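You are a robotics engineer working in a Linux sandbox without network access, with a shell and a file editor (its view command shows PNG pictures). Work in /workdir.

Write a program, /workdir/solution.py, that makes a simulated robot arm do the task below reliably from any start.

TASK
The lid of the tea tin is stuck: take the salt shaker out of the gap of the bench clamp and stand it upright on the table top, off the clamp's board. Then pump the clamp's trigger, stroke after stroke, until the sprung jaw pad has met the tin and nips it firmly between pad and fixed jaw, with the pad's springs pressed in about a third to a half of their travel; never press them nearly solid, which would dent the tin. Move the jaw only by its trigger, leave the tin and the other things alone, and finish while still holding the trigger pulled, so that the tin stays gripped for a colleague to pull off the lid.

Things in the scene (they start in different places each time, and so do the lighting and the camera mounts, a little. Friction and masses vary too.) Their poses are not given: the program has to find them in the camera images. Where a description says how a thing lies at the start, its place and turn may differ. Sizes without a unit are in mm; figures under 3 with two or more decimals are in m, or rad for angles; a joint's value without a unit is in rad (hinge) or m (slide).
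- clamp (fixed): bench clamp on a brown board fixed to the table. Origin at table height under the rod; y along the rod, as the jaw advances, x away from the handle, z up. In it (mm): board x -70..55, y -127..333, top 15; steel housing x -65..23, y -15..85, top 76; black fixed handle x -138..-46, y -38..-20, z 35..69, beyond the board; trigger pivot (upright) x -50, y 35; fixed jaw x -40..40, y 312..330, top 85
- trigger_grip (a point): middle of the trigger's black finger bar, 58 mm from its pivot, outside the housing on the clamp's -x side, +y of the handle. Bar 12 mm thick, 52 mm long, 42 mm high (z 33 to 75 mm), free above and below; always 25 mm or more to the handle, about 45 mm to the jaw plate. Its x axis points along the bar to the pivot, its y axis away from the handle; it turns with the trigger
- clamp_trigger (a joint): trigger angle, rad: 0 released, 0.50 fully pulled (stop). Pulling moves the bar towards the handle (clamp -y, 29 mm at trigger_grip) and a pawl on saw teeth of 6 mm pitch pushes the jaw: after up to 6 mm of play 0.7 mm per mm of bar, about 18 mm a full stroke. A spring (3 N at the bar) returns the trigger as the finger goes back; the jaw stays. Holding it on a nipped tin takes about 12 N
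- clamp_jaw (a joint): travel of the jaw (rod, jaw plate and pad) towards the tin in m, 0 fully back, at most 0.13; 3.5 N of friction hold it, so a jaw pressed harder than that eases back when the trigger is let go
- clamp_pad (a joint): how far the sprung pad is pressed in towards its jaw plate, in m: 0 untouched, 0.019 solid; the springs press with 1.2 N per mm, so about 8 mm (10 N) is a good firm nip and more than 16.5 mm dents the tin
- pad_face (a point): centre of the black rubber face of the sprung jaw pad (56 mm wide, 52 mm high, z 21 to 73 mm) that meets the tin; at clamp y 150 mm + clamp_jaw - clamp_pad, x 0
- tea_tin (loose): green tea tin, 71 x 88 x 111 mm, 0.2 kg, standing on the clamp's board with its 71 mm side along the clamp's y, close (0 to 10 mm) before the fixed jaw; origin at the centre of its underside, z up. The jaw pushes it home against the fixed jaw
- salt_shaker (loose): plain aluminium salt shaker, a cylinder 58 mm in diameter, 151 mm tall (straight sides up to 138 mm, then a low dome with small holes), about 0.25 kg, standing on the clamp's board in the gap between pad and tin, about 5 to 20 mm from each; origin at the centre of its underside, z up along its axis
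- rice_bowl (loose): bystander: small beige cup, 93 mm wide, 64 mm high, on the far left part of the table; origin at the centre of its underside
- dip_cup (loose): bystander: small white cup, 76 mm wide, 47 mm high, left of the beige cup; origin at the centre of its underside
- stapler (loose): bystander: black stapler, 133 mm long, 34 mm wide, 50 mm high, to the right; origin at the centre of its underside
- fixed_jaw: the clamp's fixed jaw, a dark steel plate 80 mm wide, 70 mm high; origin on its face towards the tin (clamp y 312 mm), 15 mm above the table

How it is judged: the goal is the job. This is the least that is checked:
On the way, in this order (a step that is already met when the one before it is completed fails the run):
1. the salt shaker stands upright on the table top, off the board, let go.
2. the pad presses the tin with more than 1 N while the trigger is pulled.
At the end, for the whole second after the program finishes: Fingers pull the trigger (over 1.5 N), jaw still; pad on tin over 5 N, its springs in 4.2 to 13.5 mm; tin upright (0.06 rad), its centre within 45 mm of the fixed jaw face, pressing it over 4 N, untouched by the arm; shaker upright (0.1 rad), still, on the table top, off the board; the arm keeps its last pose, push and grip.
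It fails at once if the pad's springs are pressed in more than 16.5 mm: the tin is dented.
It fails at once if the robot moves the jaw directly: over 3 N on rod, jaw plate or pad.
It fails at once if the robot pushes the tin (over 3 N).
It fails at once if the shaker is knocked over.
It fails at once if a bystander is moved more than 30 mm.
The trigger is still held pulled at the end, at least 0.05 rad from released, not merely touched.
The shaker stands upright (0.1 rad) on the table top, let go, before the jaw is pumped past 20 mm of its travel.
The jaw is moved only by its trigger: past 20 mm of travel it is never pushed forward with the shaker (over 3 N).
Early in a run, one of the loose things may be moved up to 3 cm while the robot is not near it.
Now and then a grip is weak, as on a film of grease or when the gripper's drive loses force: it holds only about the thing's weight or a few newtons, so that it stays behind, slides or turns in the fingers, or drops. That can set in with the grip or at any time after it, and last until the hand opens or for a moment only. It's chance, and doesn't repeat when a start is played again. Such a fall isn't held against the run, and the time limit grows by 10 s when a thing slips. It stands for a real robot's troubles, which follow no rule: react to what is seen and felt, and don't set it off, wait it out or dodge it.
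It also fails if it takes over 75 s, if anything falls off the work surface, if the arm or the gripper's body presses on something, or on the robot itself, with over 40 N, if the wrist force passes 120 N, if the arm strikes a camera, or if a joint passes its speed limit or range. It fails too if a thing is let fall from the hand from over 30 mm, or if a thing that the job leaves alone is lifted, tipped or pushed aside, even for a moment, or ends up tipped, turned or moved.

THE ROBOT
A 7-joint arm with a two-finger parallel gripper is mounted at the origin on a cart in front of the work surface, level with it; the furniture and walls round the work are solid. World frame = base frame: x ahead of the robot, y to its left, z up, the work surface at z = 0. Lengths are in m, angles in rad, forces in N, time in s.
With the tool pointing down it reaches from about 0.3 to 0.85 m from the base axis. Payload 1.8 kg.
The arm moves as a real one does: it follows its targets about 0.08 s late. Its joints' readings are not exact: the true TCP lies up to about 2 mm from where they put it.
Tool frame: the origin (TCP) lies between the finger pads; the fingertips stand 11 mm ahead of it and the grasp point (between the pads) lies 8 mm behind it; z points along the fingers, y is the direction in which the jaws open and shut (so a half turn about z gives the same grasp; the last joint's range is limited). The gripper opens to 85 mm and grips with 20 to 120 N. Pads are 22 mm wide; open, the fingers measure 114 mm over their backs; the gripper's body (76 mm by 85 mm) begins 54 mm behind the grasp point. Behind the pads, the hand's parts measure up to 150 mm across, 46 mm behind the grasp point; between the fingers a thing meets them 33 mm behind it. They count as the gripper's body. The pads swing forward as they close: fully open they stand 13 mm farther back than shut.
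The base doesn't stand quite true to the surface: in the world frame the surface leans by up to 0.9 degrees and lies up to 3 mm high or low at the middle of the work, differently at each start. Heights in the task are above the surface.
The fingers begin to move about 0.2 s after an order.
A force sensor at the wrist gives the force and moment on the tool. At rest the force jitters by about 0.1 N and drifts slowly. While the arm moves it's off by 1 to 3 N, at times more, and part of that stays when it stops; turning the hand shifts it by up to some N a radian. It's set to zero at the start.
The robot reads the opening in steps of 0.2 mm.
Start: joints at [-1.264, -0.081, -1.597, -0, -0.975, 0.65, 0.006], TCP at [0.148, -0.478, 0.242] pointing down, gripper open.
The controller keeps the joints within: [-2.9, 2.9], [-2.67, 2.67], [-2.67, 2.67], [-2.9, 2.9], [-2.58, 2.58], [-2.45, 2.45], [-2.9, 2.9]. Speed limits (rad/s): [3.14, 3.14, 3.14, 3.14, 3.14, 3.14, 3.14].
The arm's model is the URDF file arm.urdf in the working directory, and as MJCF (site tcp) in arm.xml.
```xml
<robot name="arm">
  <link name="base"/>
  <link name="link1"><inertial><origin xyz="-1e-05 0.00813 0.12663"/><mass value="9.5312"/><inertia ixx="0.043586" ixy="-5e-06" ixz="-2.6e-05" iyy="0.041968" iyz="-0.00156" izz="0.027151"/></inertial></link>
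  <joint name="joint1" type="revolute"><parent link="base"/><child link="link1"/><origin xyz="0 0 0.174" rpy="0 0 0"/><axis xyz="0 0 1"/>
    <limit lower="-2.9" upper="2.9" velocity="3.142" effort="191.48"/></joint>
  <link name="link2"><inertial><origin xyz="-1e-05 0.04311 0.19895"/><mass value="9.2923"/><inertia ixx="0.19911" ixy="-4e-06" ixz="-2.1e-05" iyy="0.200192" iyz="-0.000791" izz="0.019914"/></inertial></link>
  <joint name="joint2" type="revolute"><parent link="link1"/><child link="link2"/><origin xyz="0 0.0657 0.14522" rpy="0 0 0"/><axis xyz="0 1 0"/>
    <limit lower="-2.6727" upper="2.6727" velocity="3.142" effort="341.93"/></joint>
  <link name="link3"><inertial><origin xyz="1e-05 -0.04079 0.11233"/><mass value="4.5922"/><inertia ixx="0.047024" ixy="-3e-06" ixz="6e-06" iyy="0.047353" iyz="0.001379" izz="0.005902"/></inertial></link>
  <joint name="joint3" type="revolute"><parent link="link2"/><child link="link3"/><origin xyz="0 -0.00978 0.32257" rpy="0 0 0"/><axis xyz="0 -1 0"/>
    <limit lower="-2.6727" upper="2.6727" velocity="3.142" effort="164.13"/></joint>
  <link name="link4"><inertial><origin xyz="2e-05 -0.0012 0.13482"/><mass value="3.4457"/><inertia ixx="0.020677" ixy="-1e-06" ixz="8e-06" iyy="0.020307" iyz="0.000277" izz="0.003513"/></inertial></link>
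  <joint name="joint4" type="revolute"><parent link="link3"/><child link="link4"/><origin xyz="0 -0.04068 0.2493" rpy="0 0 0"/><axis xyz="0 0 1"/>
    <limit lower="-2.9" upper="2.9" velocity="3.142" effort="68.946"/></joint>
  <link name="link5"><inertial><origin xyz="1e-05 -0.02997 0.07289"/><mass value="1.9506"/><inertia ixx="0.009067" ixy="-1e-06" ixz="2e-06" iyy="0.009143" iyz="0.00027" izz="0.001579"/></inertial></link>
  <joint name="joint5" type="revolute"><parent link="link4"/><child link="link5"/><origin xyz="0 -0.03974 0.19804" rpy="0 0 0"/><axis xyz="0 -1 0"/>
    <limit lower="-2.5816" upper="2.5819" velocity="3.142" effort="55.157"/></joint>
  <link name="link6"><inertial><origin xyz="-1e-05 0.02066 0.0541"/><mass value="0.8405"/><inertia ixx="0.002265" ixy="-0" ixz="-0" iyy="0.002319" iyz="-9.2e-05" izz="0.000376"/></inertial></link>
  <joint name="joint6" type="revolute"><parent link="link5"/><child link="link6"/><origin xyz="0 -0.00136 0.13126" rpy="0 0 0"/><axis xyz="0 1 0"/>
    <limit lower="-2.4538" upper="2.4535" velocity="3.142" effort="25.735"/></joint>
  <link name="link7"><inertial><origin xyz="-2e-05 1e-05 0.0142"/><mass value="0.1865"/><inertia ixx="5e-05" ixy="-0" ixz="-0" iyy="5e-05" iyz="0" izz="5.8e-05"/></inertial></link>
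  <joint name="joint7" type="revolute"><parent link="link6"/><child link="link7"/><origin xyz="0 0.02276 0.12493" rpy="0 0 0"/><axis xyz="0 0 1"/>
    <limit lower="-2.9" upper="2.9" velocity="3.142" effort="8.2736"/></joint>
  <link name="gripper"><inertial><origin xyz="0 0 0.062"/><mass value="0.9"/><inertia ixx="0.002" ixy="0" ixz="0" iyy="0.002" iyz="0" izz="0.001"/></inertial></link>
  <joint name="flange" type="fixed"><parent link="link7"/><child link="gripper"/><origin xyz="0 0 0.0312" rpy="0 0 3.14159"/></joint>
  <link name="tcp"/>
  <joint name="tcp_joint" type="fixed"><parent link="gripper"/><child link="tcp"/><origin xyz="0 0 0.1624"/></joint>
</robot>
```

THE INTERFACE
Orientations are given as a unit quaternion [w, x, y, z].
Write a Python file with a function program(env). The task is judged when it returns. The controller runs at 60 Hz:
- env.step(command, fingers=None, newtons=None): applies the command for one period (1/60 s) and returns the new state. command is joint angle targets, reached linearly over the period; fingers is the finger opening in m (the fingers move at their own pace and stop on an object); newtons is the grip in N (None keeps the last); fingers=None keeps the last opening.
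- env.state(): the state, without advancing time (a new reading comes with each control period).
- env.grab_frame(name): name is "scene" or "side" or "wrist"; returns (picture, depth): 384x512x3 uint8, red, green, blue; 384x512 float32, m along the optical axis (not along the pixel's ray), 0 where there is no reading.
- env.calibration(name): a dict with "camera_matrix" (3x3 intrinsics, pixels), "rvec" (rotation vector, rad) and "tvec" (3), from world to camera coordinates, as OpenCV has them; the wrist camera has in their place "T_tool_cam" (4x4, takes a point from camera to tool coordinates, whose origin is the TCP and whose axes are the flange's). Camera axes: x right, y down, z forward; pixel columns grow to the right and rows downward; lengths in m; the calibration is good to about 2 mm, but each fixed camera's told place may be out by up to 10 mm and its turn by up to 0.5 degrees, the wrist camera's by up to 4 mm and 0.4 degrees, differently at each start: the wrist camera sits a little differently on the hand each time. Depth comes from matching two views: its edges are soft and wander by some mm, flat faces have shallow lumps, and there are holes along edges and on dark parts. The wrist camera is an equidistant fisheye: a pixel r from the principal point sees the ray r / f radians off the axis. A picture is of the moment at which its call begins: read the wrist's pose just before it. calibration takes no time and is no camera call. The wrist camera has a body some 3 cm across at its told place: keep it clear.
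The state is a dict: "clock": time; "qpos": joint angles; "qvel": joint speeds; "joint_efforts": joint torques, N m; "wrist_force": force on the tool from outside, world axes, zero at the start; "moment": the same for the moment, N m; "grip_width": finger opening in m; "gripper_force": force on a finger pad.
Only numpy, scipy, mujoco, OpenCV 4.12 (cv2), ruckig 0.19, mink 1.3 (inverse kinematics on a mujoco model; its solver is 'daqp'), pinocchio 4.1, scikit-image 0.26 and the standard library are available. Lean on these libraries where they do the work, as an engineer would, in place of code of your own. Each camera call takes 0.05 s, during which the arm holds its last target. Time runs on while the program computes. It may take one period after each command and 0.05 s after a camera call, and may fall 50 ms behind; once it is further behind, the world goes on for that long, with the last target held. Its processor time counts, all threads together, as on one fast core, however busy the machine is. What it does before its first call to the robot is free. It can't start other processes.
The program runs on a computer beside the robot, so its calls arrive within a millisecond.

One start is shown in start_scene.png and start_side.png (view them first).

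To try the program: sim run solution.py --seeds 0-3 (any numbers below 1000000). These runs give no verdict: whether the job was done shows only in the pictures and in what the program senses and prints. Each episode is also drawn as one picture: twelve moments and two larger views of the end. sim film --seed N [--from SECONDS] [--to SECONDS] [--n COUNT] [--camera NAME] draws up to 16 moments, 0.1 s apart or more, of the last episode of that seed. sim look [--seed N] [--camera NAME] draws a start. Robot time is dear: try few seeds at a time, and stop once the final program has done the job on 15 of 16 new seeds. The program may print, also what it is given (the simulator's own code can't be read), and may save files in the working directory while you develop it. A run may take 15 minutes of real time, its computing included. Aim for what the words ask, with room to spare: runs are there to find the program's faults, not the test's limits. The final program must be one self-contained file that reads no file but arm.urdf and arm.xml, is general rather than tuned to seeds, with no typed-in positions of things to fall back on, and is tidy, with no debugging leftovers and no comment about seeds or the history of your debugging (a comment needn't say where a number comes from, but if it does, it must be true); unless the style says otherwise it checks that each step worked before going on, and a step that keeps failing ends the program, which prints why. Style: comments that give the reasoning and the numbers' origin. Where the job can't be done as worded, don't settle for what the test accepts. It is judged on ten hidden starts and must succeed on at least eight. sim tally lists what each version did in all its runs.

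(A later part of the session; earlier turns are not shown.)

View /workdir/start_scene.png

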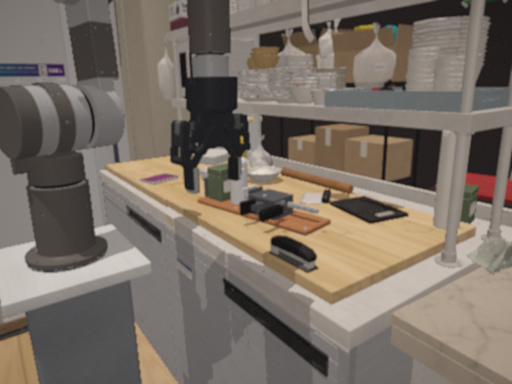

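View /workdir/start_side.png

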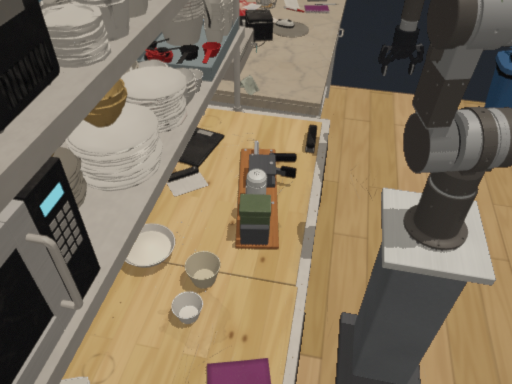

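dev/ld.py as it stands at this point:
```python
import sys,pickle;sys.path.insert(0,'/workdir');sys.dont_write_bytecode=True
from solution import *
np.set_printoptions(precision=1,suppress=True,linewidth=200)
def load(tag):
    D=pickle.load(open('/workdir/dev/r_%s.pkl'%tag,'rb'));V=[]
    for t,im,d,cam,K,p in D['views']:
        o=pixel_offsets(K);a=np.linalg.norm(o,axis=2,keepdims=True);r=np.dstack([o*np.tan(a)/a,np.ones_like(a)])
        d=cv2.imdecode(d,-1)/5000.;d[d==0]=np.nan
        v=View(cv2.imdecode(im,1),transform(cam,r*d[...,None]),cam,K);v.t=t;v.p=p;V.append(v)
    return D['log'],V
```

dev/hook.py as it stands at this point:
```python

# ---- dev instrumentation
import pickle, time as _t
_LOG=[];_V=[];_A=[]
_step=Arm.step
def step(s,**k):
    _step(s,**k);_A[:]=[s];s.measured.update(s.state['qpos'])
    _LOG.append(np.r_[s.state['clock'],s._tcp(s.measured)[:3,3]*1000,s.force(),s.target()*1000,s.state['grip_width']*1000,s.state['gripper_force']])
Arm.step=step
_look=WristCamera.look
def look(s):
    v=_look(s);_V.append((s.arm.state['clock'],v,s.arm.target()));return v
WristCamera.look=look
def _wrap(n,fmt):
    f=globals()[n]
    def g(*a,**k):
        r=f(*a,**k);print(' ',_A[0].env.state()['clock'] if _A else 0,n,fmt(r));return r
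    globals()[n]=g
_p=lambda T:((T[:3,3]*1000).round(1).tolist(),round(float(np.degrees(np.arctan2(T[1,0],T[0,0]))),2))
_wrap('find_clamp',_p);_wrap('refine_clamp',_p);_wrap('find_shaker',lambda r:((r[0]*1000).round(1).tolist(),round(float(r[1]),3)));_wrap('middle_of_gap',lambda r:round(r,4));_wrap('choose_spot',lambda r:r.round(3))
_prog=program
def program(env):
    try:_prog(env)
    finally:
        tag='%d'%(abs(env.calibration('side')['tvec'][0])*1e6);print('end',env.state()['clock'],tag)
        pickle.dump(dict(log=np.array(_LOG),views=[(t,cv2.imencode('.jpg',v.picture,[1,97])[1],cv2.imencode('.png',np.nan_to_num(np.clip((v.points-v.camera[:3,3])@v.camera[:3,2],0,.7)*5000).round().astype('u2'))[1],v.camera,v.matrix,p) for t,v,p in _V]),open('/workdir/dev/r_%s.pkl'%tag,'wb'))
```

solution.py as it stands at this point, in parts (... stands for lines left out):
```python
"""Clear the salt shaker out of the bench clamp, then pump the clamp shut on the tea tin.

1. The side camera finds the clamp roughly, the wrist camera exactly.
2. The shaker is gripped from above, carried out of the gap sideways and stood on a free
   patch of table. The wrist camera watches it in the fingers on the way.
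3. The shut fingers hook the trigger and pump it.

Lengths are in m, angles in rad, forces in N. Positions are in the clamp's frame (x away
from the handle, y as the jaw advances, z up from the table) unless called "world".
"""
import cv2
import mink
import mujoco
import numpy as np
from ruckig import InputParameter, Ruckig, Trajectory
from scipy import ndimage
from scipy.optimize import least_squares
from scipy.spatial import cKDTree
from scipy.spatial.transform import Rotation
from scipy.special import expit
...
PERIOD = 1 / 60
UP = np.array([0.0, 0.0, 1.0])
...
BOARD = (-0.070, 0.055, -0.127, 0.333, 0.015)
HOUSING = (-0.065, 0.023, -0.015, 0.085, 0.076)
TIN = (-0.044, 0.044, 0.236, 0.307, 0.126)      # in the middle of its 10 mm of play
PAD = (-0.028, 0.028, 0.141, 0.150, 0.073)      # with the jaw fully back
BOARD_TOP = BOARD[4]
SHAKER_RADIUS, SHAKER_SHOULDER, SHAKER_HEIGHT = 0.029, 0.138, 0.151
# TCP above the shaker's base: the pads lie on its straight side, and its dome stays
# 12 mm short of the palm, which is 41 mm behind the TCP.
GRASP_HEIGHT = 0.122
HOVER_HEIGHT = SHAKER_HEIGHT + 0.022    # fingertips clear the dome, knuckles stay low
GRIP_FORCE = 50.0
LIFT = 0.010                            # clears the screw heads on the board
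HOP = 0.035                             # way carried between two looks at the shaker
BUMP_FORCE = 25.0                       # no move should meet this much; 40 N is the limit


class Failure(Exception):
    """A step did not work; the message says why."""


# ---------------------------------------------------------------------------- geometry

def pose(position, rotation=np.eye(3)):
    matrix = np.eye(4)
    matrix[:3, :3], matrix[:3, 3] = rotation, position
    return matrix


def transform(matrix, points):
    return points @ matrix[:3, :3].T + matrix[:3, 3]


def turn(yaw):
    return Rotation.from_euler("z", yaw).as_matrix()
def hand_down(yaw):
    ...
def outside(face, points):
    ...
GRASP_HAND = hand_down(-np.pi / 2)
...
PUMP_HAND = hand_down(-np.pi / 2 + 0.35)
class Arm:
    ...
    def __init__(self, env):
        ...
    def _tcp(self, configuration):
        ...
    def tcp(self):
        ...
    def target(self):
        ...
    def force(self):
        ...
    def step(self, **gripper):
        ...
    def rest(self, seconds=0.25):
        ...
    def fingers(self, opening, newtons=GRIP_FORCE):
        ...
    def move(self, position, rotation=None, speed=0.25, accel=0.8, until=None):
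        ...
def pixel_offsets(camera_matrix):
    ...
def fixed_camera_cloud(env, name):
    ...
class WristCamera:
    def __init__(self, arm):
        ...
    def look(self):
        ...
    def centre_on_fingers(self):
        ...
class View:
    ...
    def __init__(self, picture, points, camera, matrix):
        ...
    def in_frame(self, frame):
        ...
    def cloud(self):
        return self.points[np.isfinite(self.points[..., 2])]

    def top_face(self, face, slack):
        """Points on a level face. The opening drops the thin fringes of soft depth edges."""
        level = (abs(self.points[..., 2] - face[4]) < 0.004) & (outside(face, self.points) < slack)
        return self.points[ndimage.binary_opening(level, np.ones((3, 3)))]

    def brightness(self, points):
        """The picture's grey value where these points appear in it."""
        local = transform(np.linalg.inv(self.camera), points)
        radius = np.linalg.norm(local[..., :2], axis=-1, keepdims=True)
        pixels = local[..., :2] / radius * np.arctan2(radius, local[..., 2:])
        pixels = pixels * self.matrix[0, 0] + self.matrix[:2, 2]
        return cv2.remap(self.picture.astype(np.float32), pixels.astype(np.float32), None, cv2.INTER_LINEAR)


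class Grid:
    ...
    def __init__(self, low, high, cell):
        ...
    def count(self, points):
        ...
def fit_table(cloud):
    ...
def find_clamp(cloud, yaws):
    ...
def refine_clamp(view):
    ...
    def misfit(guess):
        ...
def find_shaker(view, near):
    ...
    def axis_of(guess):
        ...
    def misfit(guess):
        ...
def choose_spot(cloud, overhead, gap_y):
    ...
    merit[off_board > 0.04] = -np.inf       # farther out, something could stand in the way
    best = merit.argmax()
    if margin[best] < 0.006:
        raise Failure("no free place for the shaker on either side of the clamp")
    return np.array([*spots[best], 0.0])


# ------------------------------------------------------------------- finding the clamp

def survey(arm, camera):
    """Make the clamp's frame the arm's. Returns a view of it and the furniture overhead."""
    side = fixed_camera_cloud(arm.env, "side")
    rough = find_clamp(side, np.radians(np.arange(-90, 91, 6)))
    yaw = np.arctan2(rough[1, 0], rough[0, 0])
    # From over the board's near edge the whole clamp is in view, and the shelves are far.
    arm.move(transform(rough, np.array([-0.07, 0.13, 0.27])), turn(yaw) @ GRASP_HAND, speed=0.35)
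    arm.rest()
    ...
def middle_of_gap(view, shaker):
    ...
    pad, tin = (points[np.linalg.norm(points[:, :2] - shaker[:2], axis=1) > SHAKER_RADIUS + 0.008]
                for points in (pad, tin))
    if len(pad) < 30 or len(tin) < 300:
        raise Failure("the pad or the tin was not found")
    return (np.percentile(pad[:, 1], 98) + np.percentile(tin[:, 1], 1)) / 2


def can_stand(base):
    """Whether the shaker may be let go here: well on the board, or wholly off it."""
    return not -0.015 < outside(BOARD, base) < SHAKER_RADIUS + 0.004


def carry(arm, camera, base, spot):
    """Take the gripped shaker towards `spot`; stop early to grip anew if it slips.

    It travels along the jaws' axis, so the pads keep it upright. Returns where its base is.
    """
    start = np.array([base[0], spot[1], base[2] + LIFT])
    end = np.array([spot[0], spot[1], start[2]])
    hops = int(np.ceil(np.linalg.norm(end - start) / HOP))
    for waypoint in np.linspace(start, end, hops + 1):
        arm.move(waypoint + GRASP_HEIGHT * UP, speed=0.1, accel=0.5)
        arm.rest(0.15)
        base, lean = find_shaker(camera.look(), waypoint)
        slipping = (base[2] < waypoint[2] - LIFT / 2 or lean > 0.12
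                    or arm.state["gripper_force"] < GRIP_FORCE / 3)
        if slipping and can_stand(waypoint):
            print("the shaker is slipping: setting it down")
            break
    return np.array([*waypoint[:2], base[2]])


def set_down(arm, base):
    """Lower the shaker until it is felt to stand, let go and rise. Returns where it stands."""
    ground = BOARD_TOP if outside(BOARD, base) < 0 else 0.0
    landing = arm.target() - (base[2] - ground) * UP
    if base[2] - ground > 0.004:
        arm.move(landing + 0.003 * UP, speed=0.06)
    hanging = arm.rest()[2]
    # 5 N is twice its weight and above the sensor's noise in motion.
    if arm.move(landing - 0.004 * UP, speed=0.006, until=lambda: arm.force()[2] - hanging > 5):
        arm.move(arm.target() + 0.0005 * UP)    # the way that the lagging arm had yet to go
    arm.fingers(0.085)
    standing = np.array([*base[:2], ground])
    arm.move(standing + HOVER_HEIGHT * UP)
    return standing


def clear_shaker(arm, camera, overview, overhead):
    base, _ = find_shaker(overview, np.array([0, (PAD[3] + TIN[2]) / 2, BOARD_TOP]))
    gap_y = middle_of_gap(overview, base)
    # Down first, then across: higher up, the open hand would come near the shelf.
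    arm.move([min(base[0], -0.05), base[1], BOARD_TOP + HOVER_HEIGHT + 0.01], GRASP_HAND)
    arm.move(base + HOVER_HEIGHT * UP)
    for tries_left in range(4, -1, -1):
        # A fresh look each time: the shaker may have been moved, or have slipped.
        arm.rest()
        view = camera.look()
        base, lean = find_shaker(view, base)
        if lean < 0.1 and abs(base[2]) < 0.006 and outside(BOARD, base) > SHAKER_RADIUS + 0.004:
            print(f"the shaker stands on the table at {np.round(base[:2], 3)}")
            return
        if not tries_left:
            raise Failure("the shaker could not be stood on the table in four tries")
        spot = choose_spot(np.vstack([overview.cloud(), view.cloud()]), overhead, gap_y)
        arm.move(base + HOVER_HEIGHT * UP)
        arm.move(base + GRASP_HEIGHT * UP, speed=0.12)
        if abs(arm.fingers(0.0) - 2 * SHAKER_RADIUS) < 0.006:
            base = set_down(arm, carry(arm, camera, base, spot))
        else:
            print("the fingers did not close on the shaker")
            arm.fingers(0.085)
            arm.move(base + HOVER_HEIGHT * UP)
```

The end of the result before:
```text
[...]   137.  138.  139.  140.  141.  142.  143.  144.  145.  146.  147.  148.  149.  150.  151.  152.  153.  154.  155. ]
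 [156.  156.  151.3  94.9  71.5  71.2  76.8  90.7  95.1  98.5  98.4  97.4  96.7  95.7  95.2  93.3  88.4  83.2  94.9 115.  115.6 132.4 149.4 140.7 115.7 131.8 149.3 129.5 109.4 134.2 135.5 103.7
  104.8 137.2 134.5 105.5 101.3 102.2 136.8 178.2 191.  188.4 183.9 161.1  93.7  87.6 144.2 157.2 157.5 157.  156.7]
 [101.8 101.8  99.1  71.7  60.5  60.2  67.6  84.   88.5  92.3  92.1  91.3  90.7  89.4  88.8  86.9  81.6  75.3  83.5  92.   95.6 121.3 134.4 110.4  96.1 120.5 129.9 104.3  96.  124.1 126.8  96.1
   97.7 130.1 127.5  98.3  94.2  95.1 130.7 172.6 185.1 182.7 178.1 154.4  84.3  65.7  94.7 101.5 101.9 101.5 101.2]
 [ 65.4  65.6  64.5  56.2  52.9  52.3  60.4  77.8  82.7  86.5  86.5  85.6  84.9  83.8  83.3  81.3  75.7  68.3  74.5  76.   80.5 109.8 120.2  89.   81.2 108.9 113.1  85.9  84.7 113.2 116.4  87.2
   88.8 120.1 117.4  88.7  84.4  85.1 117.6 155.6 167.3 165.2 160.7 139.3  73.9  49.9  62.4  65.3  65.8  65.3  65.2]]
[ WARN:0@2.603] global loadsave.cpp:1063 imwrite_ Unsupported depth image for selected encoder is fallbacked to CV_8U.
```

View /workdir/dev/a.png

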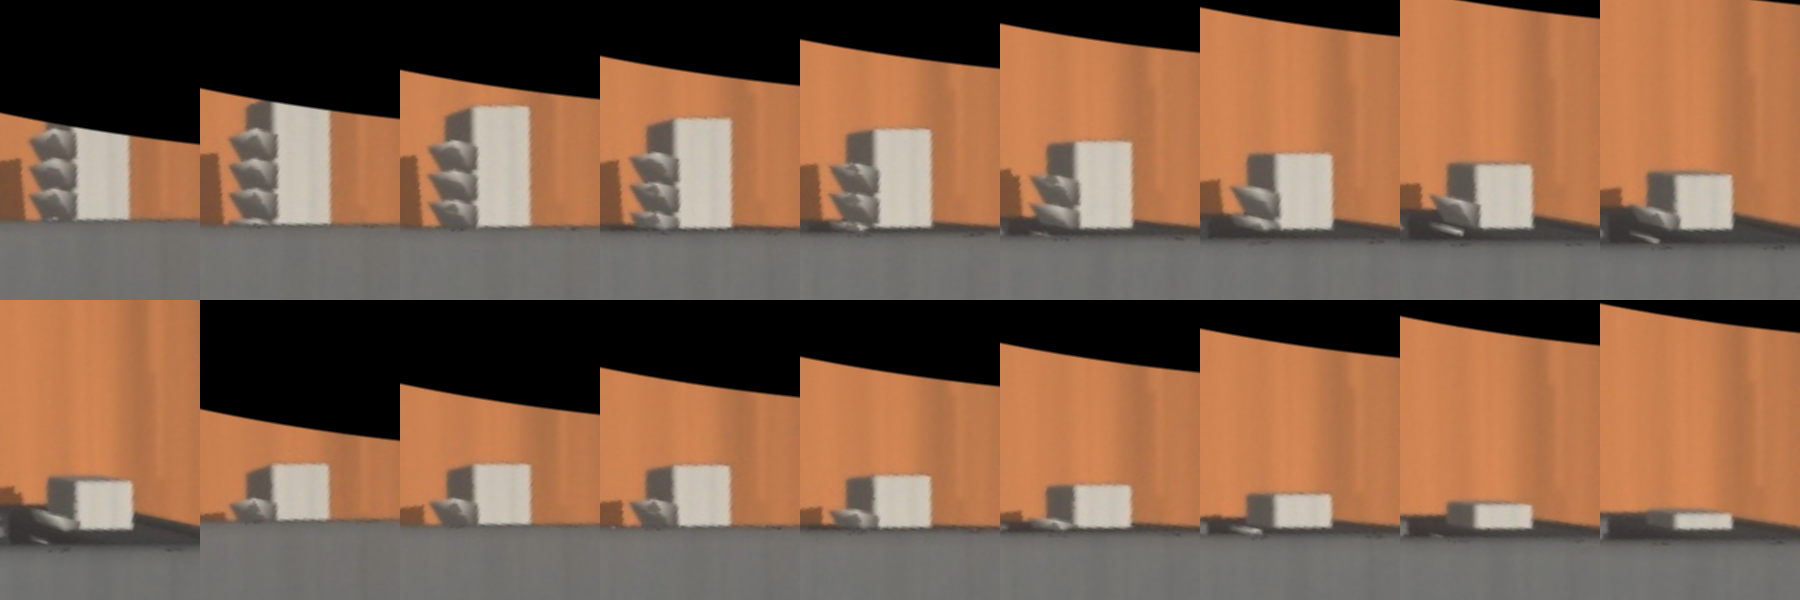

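```bash
cd /workdir; python - <<'E'
s=open('solution.py').read()
s=s.replace("""3. The shut fingers hook the trigger and pump it.
""","""3. The shut fingers hook the trigger and pump it until the pad is at the tin. A last stroke
   presses the springs in, judged both by sight (the rod's tail behind the housing) and by
   feel (the pull on the trigger), and is held.
""")
s=s.replace("""BUMP_FORCE = 25.0                       # no move should meet this much; 40 N is the limit
""","""BUMP_FORCE = 25.0                       # no move should meet this much; 40 N is the limit

PIVOT = np.array([-0.050, 0.035, 0.0])
FULL_PULL = 0.50            # half pulled, the bar lies along x (measured in wrist pictures)
PAWL_ARM = 0.7 * 0.058      # jaw travel per rad of trigger
TOOTH = 0.006               # the most play that a stroke can begin with
HOOK_ARM = 0.060            # the fingers bear on about the middle of the bar
HOOK_HEIGHT = 0.062         # of the TCP: only the pads reach below the bar's top, by 24 mm
PAD_STIFFNESS = 1200.0
NIP = 0.008                 # midway between a third and a half of the springs' 19 mm
# Where the rod's tail is when the pad just touches a tin that is home: the fixed jaw, less
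# the tin, less 268 mm from the pad's face to the tail (measured in wrist pictures).
TAIL_AT_TOUCH = 0.312 - 0.071 - 0.268
ROD_TOP = 0.056             # measured in wrist pictures
""")
s=s.replace('''    def brightness(self, points):
        """The picture's grey value where these points appear in it."""''','''    def colours(self, points):
        """The picture's colours where a sheet of points appears in it; NaN beyond its edge."""''')
s=s.replace('''        return cv2.remap(self.picture.astype(np.float32), pixels.astype(np.float32), None, cv2.INTER_LINEAR)
''','''        return cv2.remap(np.float32(self.picture), np.float32(pixels), None, cv2.INTER_LINEAR,
                         borderValue=(np.nan,) * 3)
''')
s=s.replace('''

# ------------------------------------------------------------------- finding the clamp
''','''

def seen_nip(view):
    """How far the springs are in, going by the rod's tail; negative for a gap still open.

    While the tail is beyond the picture's edge, the gap is wider than this says.
    """
    y, x = np.mgrid[-0.06:HOUSING[2] - 0.0005:0.0002, -0.001:0.0031:0.0005]
    along_rod = np.dstack([x, y, np.full_like(x, ROD_TOP)])
    red, _, blue = view.colours(along_rod).mean(axis=1).T
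    board = view.colours(along_rod + [0.013, 0, 0])
    # Blue beyond the brown board's own share: none on the board, lit or in shade.
    steel = blue - red * np.nanmedian(board[..., 2] / (board[..., 0] + 1))
    return y[np.argmax(steel > 0.4 * np.nanmax(steel)), 0] - TAIL_AT_TOUCH


# ------------------------------------------------------------------- finding the clamp
''')
a=s.index('def clear_shaker');
s=s[:a]+'''def clear_shaker(arm, camera, overview, overhead):
    """Stand the shaker on the table, gripping it anew until it is seen standing there."""
    base, _ = find_shaker(overview, np.array([0, (PAD[3] + TIN[2]) / 2, BOARD_TOP]))
    # Down first, then across: higher up, the open hand would come near the shelf.
    arm.move([min(base[0], -0.05), base[1], BOARD_TOP + HOVER_HEIGHT + 0.01], GRASP_HAND)
    arm.move(base + HOVER_HEIGHT * UP)
    view, base, _ = look_at_shaker(arm, camera, base)   # things may have been moved meanwhile
    spot = choose_spot(np.vstack([overview.cloud(), view.cloud()]), overhead, middle_of_gap(view, base))
    for _ in range(4):
        arm.move(base + HOVER_HEIGHT * UP)
        arm.move(base + GRASP_HEIGHT * UP, speed=0.12)
        if abs(arm.fingers(0.0) - 2 * SHAKER_RADIUS) < 0.006:
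            base = set_down(arm, carry(arm, camera, base, spot))
        else:
            print("the fingers did not close on the shaker")
        arm.fingers(0.085)
        arm.move(base + HOVER_HEIGHT * UP)
        _, base, lean = look_at_shaker(arm, camera, base)
        if lean < 0.1 and abs(base[2]) < 0.006 and outside(BOARD, base) > SHAKER_RADIUS + 0.004:
            print("the shaker stands on the table")
            return
    raise Failure("the shaker could not be stood on the table in four tries")


# ------------------------------------------------------------------------- the trigger

class Trigger:
    """The shut fingers as a hook in front of the trigger's bar; its spring brings it back.

    Trigger and handle together are wider than the gripper opens, so the arm does the pulling.
    """

    def __init__(self, arm):
        self.arm = arm
        self.correction = np.zeros(3)   # from where the bar is seen to where it is felt
        self.unloaded = np.zeros(3)     # the force sensor's reading off the bar

    @staticmethod
    def normal(angle):
        """Out of the bar's front face."""
        return turn(angle - FULL_PULL / 2)[:, 1]

    def hook(self, angle):
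        """The TCP position that holds the trigger at this angle."""
        on_bar = PIVOT + turn(angle - FULL_PULL / 2) @ [-HOOK_ARM, 0.006, HOOK_HEIGHT]
        finger_edge = PUMP_HAND @ [0.011, 0.007, 0]     # half a pad's width, a finger's thickness
        return on_bar - finger_edge + self.correction

    def reach(self, camera):
        """Put the fingers 12 mm in front of the bar, after a fresh look from above it."""
        start = self.hook(-0.2)
        self.arm.move([*start[:2], HOVER_HEIGHT], PUMP_HAND)
        self.arm.rest()
        self.arm.frame = self.arm.frame @ refine_clamp(camera.look())
        if self.arm.fingers(0.0, newtons=100) > 0.004:
            raise Failure("the fingers did not shut")
        self.arm.move(start, speed=0.15)
        self.unloaded = self.arm.rest()

    def _pull(self, angle, speed, limit):
        return self.arm.move(self.hook(angle), speed=speed, accel=0.4,
                             until=lambda: (self.arm.force() - self.unloaded)[1] > limit)

    def pull(self, angle, speed=0.04):
        """Pull to an angle and return the force on the bar. 16 N is well short of a dent."""
        self._pull(angle, speed, 16.0)
        return (self.arm.rest(0.3) - self.unloaded) @ self.normal(angle)

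    def find_stop(self, free_pull):
        """Feel for the end of the stroke, which takes out the camera's and the arm's errors."""
        if not self._pull(FULL_PULL + 0.2, 0.012, free_pull + 4):
            raise Failure("the trigger's stop was not felt")
        give = 0.0015       # of fingers and stop under those 4 N, as measured
        self.correction[1] += self.arm.tcp()[1, 3] + give - self.hook(FULL_PULL)[1]

    def release(self):
        self.arm.move(self.hook(-0.12), speed=0.06, accel=0.4)
        self.unloaded = self.arm.rest(0.3)


def close_gap(trigger, camera):
    """Pump until the pad is at the tin. Returns the pull that the unloaded jaw needs."""
    midway, end = 0.28, FULL_PULL - 0.015       # past the play; just short of the stop
    free_pulls = [trigger.pull(midway)]
    if free_pulls[0] < 1.5:
        raise Failure("the fingers missed the trigger")
    trigger.find_stop(free_pulls[0])
    for stroke in range(1, 13):                 # six full strokes should do
        trigger.arm.rest(0.05)
        gap = -seen_nip(camera.look())
        trigger.release()
        if gap < 0.002:
            print(f"the pad is at the tin after {stroke} strokes")
            return np.median(free_pulls)
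        if gap > 0.022:                         # not even a tin 10 mm off home is met by midway
            free_pulls.append(trigger.pull(midway))
        # Whatever the play, this presses the springs in by no more than one tooth.
        trigger.pull(min(end, (gap + TOOTH) / PAWL_ARM))
    raise Failure("pumping does not bring the pad to the tin")


def nip_tin(trigger, camera, free_pull):
    """One more stroke, in shrinking steps, until the springs are in by NIP; then hold it."""
    def measure(angle):
        extra_pull = trigger.pull(angle, speed=0.02) - free_pull
        return seen_nip(camera.look()), extra_pull * HOOK_ARM / PAWL_ARM / PAD_STIFFNESS

    for _ in range(3):
        angle = 0.1     # let go, the jaw has eased back to under 3 mm; this adds 4 at most
        while angle < FULL_PULL - 0.02:
            seen, felt = measure(angle)
            # Their mean, but never far below the greater: too much is what does harm.
            missing = NIP - max((seen + felt) / 2, seen - 0.0015, felt - 0.0015)
            if missing < 0.0004:
                trigger.arm.rest(0.8)
                seen, felt = measure(angle)
                break
            angle += missing / PAWL_ARM     # play and give only make the jaw fall short
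        print(f"springs in by {seen * 1000:.1f} mm as seen, {felt * 1000:.1f} mm as felt")
        if abs((seen + felt) / 2 - NIP) < 0.0013 and abs(seen - felt) < 0.003:
            return
        trigger.release()       # which also gives the force sensor a new zero
    raise Failure("the nip could not be set: sight and feel do not both confirm it")


def program(env):
    arm = Arm(env)
    camera = WristCamera(arm)
    trigger = Trigger(arm)
    try:
        camera.centre_on_fingers()
        overview, overhead = survey(arm, camera)
        clear_shaker(arm, camera, overview, overhead)
        trigger.reach(camera)
        free_pull = close_gap(trigger, camera)
        nip_tin(trigger, camera, free_pull)
        print("done: holding the trigger with the tin nipped")
    except Failure as failure:
        print(f"stopped: {failure}")
'''
s=s.replace('''def can_stand(base):''','''def look_at_shaker(arm, camera, near):
    """A new view and the shaker's base and lean in it; looks again if it may be rocking."""
    for looks_left in (2, 1, 0):
        arm.rest(0.2)
        view = camera.look()
        try:
            return view, *find_shaker(view, near)
        except Failure:
            if not looks_left:
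                raise


def can_stand(base):''')
s=s.replace('''        arm.rest(0.15)
        base, lean = find_shaker(camera.look(), waypoint)
''','''        _, base, lean = look_at_shaker(arm, camera, waypoint)
''')
s=s.replace('''"""Lower the shaker until it is felt to stand, let go and rise. Returns where it stands."""''','''"""Lower the shaker until it is felt to stand. Returns where its base then is."""''')
s=s.replace('''    arm.fingers(0.085)
    standing = np.array([*base[:2], ground])
    arm.move(standing + HOVER_HEIGHT * UP)
    return standing
''','''    return np.array([*base[:2], ground])
''')
open('solution.py','w').write(s)
h=open('dev/hook.py').read()
h=h.replace("_prog=program","""_wrap('seen_nip',lambda r:round(r*1000,1))
_pl=Trigger.pull
def pull(s,a,**k):
    r=_pl(s,a,**k);print('   pull %.3f %.2f'%(a,r),(s.arm.force()-s.unloaded).round(1),'corr %.1f'%(s.correction[1]*1000),end='');return r
Trigger.pull=pull
_prog=program""")
open('dev/hook.py','w').write(h)
E
cat solution.py dev/hook.py > dev/t.py; sim run dev/t.py --seeds 2-4
```

```text
seed 2: ran (42.13 s, 0.17 s of it while the program computed)
  peaks (forces smoothed over 0.04 s; joint_speed as a share of its limit): {'wrist_N': 11.82, 'joint_speed': 0.38}
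  printed:
      0 find_clamp ([654.0, -133.0, -17.1], -0.01)
      2.8417 find_clamp ([636.0, -139.0, -0.1], -0.01)
      2.8417 refine_clamp ([-0.8, -2.7, -0.7], -1.71)
      2.8417 find_shaker ([-20.5, 194.9, 14.5], 0.016)
      4.425 find_shaker ([-20.7, 195.6, 14.4], 0.015)
      4.425 middle_of_gap 0.1946
      4.425 choose_spot [-0.122  0.195  0.   ]
      6.5417 find_shaker ([-21.2, 195.9, 23.1], 0.006)
      7.4583 find_shaker ([-54.4, 195.1, 26.1], 0.007)
      8.375 find_shaker ([-88.4, 195.6, 24.8], 0.009)
      9.2917 find_shaker ([-122.0, 195.6, 25.1], 0.01)
      12.5417 find_shaker ([-121.4, 195.3, -0.7], 0.014)
    the shaker stands on the table
      13.7583 refine_clamp ([-0.7, -0.2, -0.7], 0.25)
       pull 0.280 4.41 [ 3.1  4.5 -3.2] corr 0.0  19.175 seen_nip -33.0
       pull 0.280 5.09 [ 3.5  5.1 -0.3] corr -2.8   pull 0.485 5.04 [3.9 6.2 1.2] corr -2.8  22.525 seen_nip -33.0
       pull 0.280 4.99 [ 3.8  5.1 -3.6] corr -2.8   pull 0.485 4.95 [ 4.6  6.1 -0.5] corr -2.8  25.775 seen_nip -33.0
       pull 0.280 5.32 [ 3.7  5.6 -2.2] corr -2.8   pull 0.485 5.11 [4.3 6.4 0.7] corr -2.8  29.025 seen_nip -25.0
       pull 0.280 4.94 [ 4.   5.1 -1.5] corr -2.8   pull 0.485 4.52 [3.  5.5 1. ] corr -2.8  32.275 seen_nip -12.8
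       pull 0.463 7.72 [ 1.9  8.4 -2. ] corr -2.8  34.9583 seen_nip 2.4
    the pad is at the tin after 6 strokes
       pull 0.100 5.50 [ 2.1  5.3 -0.3] corr -2.8  37.3083 seen_nip 1.6
       pull 0.270 10.20 [ 1.9 10.3  0.4] corr -2.8  38.3417 seen_nip 6.6
       pull 0.306 11.22 [ 2.2 11.4  0.3] corr -2.8  38.975 seen_nip 7.4
       pull 0.318 11.30 [ 2.1 11.5  0.4] corr -2.8  39.525 seen_nip 7.8
       pull 0.318 11.31 [ 2.4 11.5 -0. ] corr -2.8  40.7083 seen_nip 7.8
    springs in by 7.8 mm as seen, 7.8 mm as felt
    done: holding the trigger with the tin nipped
    end 40.7083 568404
seed 3: ran (44.87 s, 0.23 s of it while the program computed)
  peaks (forces smoothed over 0.04 s; joint_speed as a share of its limit): {'wrist_N': 11.8, 'joint_speed': 0.37}
  printed:
      0 find_clamp ([617.8, -142.1, 7.0], 24.0)
      2.5917 find_clamp ([617.8, -148.1, -0.2], 24.01)
      2.5917 refine_clamp ([-4.2, 4.9, -0.1], -2.04)
      2.5917 find_shaker ([-6.0, 190.2, 15.0], 0.033)
      4.3583 find_shaker ([-7.2, 190.2, 15.0], 0.014)
      4.3583 middle_of_gap 0.1925
      4.3583 choose_spot [-0.117  0.193  0.   ]
      6.5083 find_shaker ([-7.9, 192.6, 24.0], 0.012)
      7.375 find_shaker ([-34.8, 192.5, 26.2], 0.01)
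      8.2417 find_shaker ([-62.5, 192.0, 25.7], 0.014)
      9.1083 find_shaker ([-89.4, 191.9, 25.8], 0.009)
      9.975 find_shaker ([-117.2, 192.2, 25.7], 0.014)
      13.025 find_shaker ([-115.7, 191.6, 0.3], 0.016)
    the shaker stands on the table
      14.225 refine_clamp ([-0.5, -0.5, -0.1], 0.14)
       pull 0.280 5.00 [ 2.8  5.2 -1.8] corr 0.0  19.4583 seen_nip -33.0
       pull 0.280 5.12 [ 1.8  5.2 -1.5] corr 0.1   pull 0.485 5.73 [-0.2  6.   0.6] corr 0.1  22.8083 seen_nip -33.0
       pull 0.280 5.10 [ 1.2  5.1 -3.1] corr 0.1   pull 0.485 5.26 [-0.7  5.2 -1.3] corr 0.1  26.0583 seen_nip -33.0
       pull 0.280 5.35 [ 1.1  5.4 -2.7] corr 0.1   pull 0.485 5.75 [-1.   5.9 -0.9] corr 0.1  29.3083 seen_nip -31.6
       pull 0.280 5.42 [ 1.3  5.5 -2.8] corr 0.1   pull 0.485 5.96 [-0.9  6.  -0.9] corr 0.1  32.5583 seen_nip -19.8
       pull 0.485 5.35 [ 2.  6. -2.] corr 0.1  35.275 seen_nip -7.8
       pull 0.340 5.31 [ 2.1  5.6 -2.8] corr 0.1  37.775 seen_nip -1.8
    the pad is at the tin after 7 strokes
       pull 0.100 5.35 [ 1.4  5.2 -4.1] corr 0.1  39.9917 seen_nip 0.4
       pull 0.289 10.70 [ 1.9 10.7 -0.8] corr 0.1  41.075 seen_nip 6.2
       pull 0.325 11.48 [ 2.2 11.7 -0.4] corr 0.1  41.7083 seen_nip 7.2
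       pull 0.337 11.81 [ 1.8 12.1 -0.1] corr 0.1  42.2583 seen_nip 7.6
       pull 0.337 11.70 [ 1.8 11.9 -0.1] corr 0.1  43.4417 seen_nip 7.6
    springs in by 7.6 mm as seen, 8.1 mm as felt
    done: holding the trigger with the tin nipped
    end 43.4417 545043
seed 4: ran (42.34 s, 0.24 s of it while the program computed)
  peaks (forces smoothed over 0.04 s; joint_speed as a share of its limit): {'wrist_N': 12.64, 'joint_speed': 0.39}
  printed:
      0 find_clamp ([544.2, -188.0, -6.9], -18.0)
      2.6667 find_clamp ([544.2, -188.0, 0.4], -18.0)
      2.6667 refine_clamp ([-0.6, -1.0, 0.1], -2.34)
      2.7167 find_shaker ([-2.3, 194.7, 14.7], 0.027)
      4.4667 find_shaker ([-3.0, 194.3, 14.6], 0.018)
      4.4667 middle_of_gap 0.1929
      4.4667 choose_spot [-0.122  0.193  0.   ]
      6.5833 find_shaker ([-3.2, 192.9, 23.9], 0.011)
      7.4667 find_shaker ([-32.8, 192.8, 26.4], 0.01)
      8.35 find_shaker ([-62.7, 193.3, 26.0], 0.012)
      9.2333 find_shaker ([-92.3, 193.2, 25.9], 0.009)
      10.1167 find_shaker ([-122.2, 193.5, 25.7], 0.008)
      13.0833 find_shaker ([-121.8, 193.7, 0.1], 0.011)
    the shaker stands on the table
      14.3 refine_clamp ([-0.5, -0.0, 0.0], 0.29)
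       pull 0.280 5.31 [ 3.8  5.4 -4.6] corr 0.0  19.3167 seen_nip -33.0
       pull 0.280 5.41 [ 2.2  5.6 -0.7] corr 1.2   pull 0.485 5.93 [0.9 6.2 1.1] corr 1.2  22.65 seen_nip -33.0
       pull 0.280 5.39 [2.4 5.3 0. ] corr 1.2   pull 0.485 5.79 [0.2 6.1 2. ] corr 1.2  25.9 seen_nip -33.0
       pull 0.280 5.09 [2.9 5.2 1.3] corr 1.2   pull 0.485 5.60 [1.2 6.  2.9] corr 1.2  29.15 seen_nip -25.4
       pull 0.280 5.21 [ 2.2  5.3 -0.4] corr 1.2   pull 0.485 5.99 [0.3 6.2 1.6] corr 1.2  32.4 seen_nip -7.8
       pull 0.340 5.60 [3.3 6.  0.6] corr 1.2  34.9 seen_nip -1.8
    the pad is at the tin after 6 strokes
       pull 0.100 2.75 [1.  2.9 1.2] corr 1.2  37.1167 seen_nip -1.8
       pull 0.358 9.38 [0.1 9.4 2.8] corr 1.2  38.4167 seen_nip 4.2
       pull 0.442 12.05 [-1.2 12.   3.1] corr 1.2  39.1833 seen_nip 6.8
       pull 0.453 12.41 [-1.2 12.5  3.5] corr 1.2  39.7333 seen_nip 7.2
       pull 0.453 12.39 [-1.1 12.4  3.5] corr 1.2  40.9167 seen_nip 7.2
    springs in by 7.2 mm as seen, 8.7 mm as felt
    done: holding the trigger with the tin nipped
    end 40.9167 545152
seed 2 drawn, picture: /workdir/pics/film_10_2.png
seed 3 drawn, picture: /workdir/pics/film_10_3.png
seed 4 drawn, picture: /workdir/pics/film_10_4.png
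3 run
```

View /workdir/pics/film_10_3.png

```bash
cd /workdir; python - <<'E'
import sys;sys.path.insert(0,'dev')
from ld import *
np.set_printoptions(threshold=100000)
o=[]
for tag in('568404','545043','545152'):
    L,V=load(tag);o.append(np.hstack([V[2].picture,V[3].picture,V[-1].picture]))
    t=[v.t for v in V if v.t>17][0];print(L[(L[:,0]>t-.9)&(L[:,0]<t+.3)][::5][:,[0,2,8,4,5,6]])
    if tag=='545043':print(L[(L[:,0]>30.4)&(L[:,0]<32.8)][::6][:,[0,2,8,4,5,6]])
cv2.imwrite('dev/a.png',np.vstack(o)[...,::-1])
E
```

View /workdir/dev/a.png

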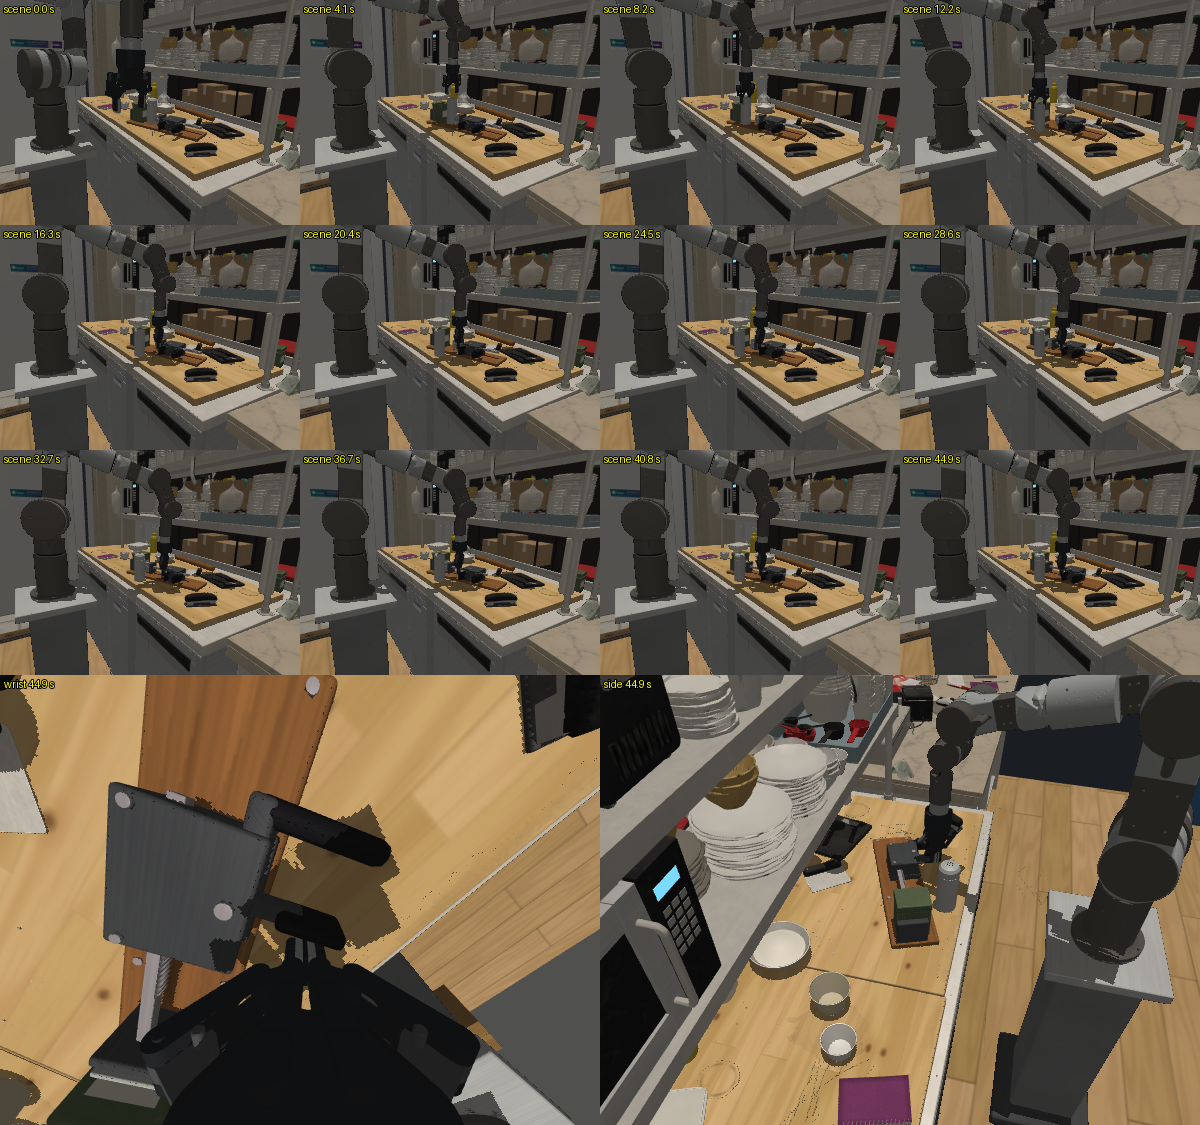

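```text
[[18.2 43.2 40.8  3.4  6.  -1.3]
 [18.3 42.2 39.8  2.9  5.9 -1. ]
 [18.4 41.3 38.8  2.5  6.1 -0.8]
 [18.5 40.3 37.8  2.1  6.  -0.8]
 [18.6 39.3 36.8  1.9  6.3 -0.9]
 [18.7 38.4 35.8  1.7  6.1 -0.3]
 [18.7 37.4 34.8  1.7  6.5 -0.2]
 [18.8 36.4 33.8  1.5  6.4 -0.2]
 [18.9 35.4 32.9  1.4  6.3 -0.2]
 [19.  34.5 31.9  1.4  6.8  0. ]
 [19.1 34.4 30.9  0.4  8.7  0.8]
 [19.2 34.4 30.9 -0.1 10.5  2. ]
 [19.3 34.4 31.7 -0.  10.3  1.9]
 [19.4 34.4 34.8 -0.  10.4  1.8]]
[[18.5 45.4 43.  -1.3  5.9  1.2]
 [18.6 44.5 42.  -1.6  6.   1.1]
 [18.7 43.6 41.  -2.   6.3  1.2]
 [18.8 42.6 40.  -2.   6.   1.3]
 [18.9 41.7 39.  -1.9  6.3  1.4]
 [18.9 40.7 38.  -2.   6.1  2. ]
 [19.  39.7 37.  -2.1  5.9  1.8]
 [19.1 38.7 36.  -2.3  6.2  1.8]
 [19.2 37.8 35.  -2.3  6.3  1.9]
 [19.3 37.3 34.  -1.7  8.2  3. ]
 [19.4 37.3 33.1 -1.8  9.4  4. ]
 [19.5 37.2 33.1 -1.8 10.5  4.9]
 [19.6 37.2 33.9 -1.6 10.5  4.6]
 [19.7 37.2 37.  -1.6 10.5  4.7]]
[[30.4 74.9 75.1 -0.1 -0.  -0.4]
 [30.5 75.  75.1 -0.   0.1 -0.3]
 [30.6 75.  74.3 -0.  -0.1 -0.3]
 [30.7 75.  71.   0.3  0.3 -0.2]
 [30.8 72.4 67.2  0.1  0.6  0.1]
 [30.9 68.7 63.3 -0.3  0.2 -0.3]
 [31.  65.  59.5  0.3  3.9 -0.9]
 [31.1 60.4 55.6  0.   3.6 -1.3]
 [31.2 56.8 52.6  0.7  6.3 -1.8]
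 [31.3 53.7 52.   1.2  5.1 -2.8]
 [31.4 53.4 52.   1.2  5.5 -3.4]
 [31.5 53.4 52.   1.3  5.3 -3.2]
 [31.6 53.4 52.   1.4  5.3 -3.2]
 [31.7 53.4 51.7  1.2  5.3 -3.1]
 [31.8 53.1 49.1  0.9  6.2 -3.2]
 [31.9 50.1 45.1  0.3  6.3 -2.9]
 [32.  46.1 41.4 -0.5  6.4 -1.4]
 [32.1 42.4 39.7 -0.6  5.3 -0.6]
 [32.2 41.1 39.7 -0.8  5.7 -1. ]
 [32.3 41.1 39.7 -0.8  5.8 -1.1]
 [32.4 41.1 39.7 -0.8  5.9 -1.2]
 [32.5 41.1 39.7 -1.   5.9 -1.1]
 [32.7 41.1 40.2 -0.8  5.8 -1.3]
 [32.8 41.1 43.6 -0.9  5.8 -1.2]]
[[18.4 47.6 45.5  0.9  6.1 -2.5]
 [18.5 46.6 44.5  0.4  6.3 -2.1]
 [18.6 45.6 43.5  0.2  6.2 -1.8]
 [18.6 44.6 42.6 -0.1  6.5 -1.5]
 [18.7 43.7 41.6 -0.3  6.4 -1.5]
 [18.8 42.7 40.6 -0.3  6.3 -1.4]
 [18.9 41.7 39.6 -0.5  6.2 -1. ]
 [19.  40.7 38.6 -0.3  6.5 -1. ]
 [19.1 39.8 37.6 -0.4  6.8 -1. ]
 [19.1 38.9 36.6 -0.7  7.4 -1.3]
 [19.2 38.4 35.6 -0.9  9.8 -0.4]
 [19.4 38.3 35.6 -1.2 12.5 -0.6]
 [19.4 38.3 36.5 -1.  12.6 -0.4]
 [19.5 38.3 39.6 -1.2 12.5 -0.4]]
```

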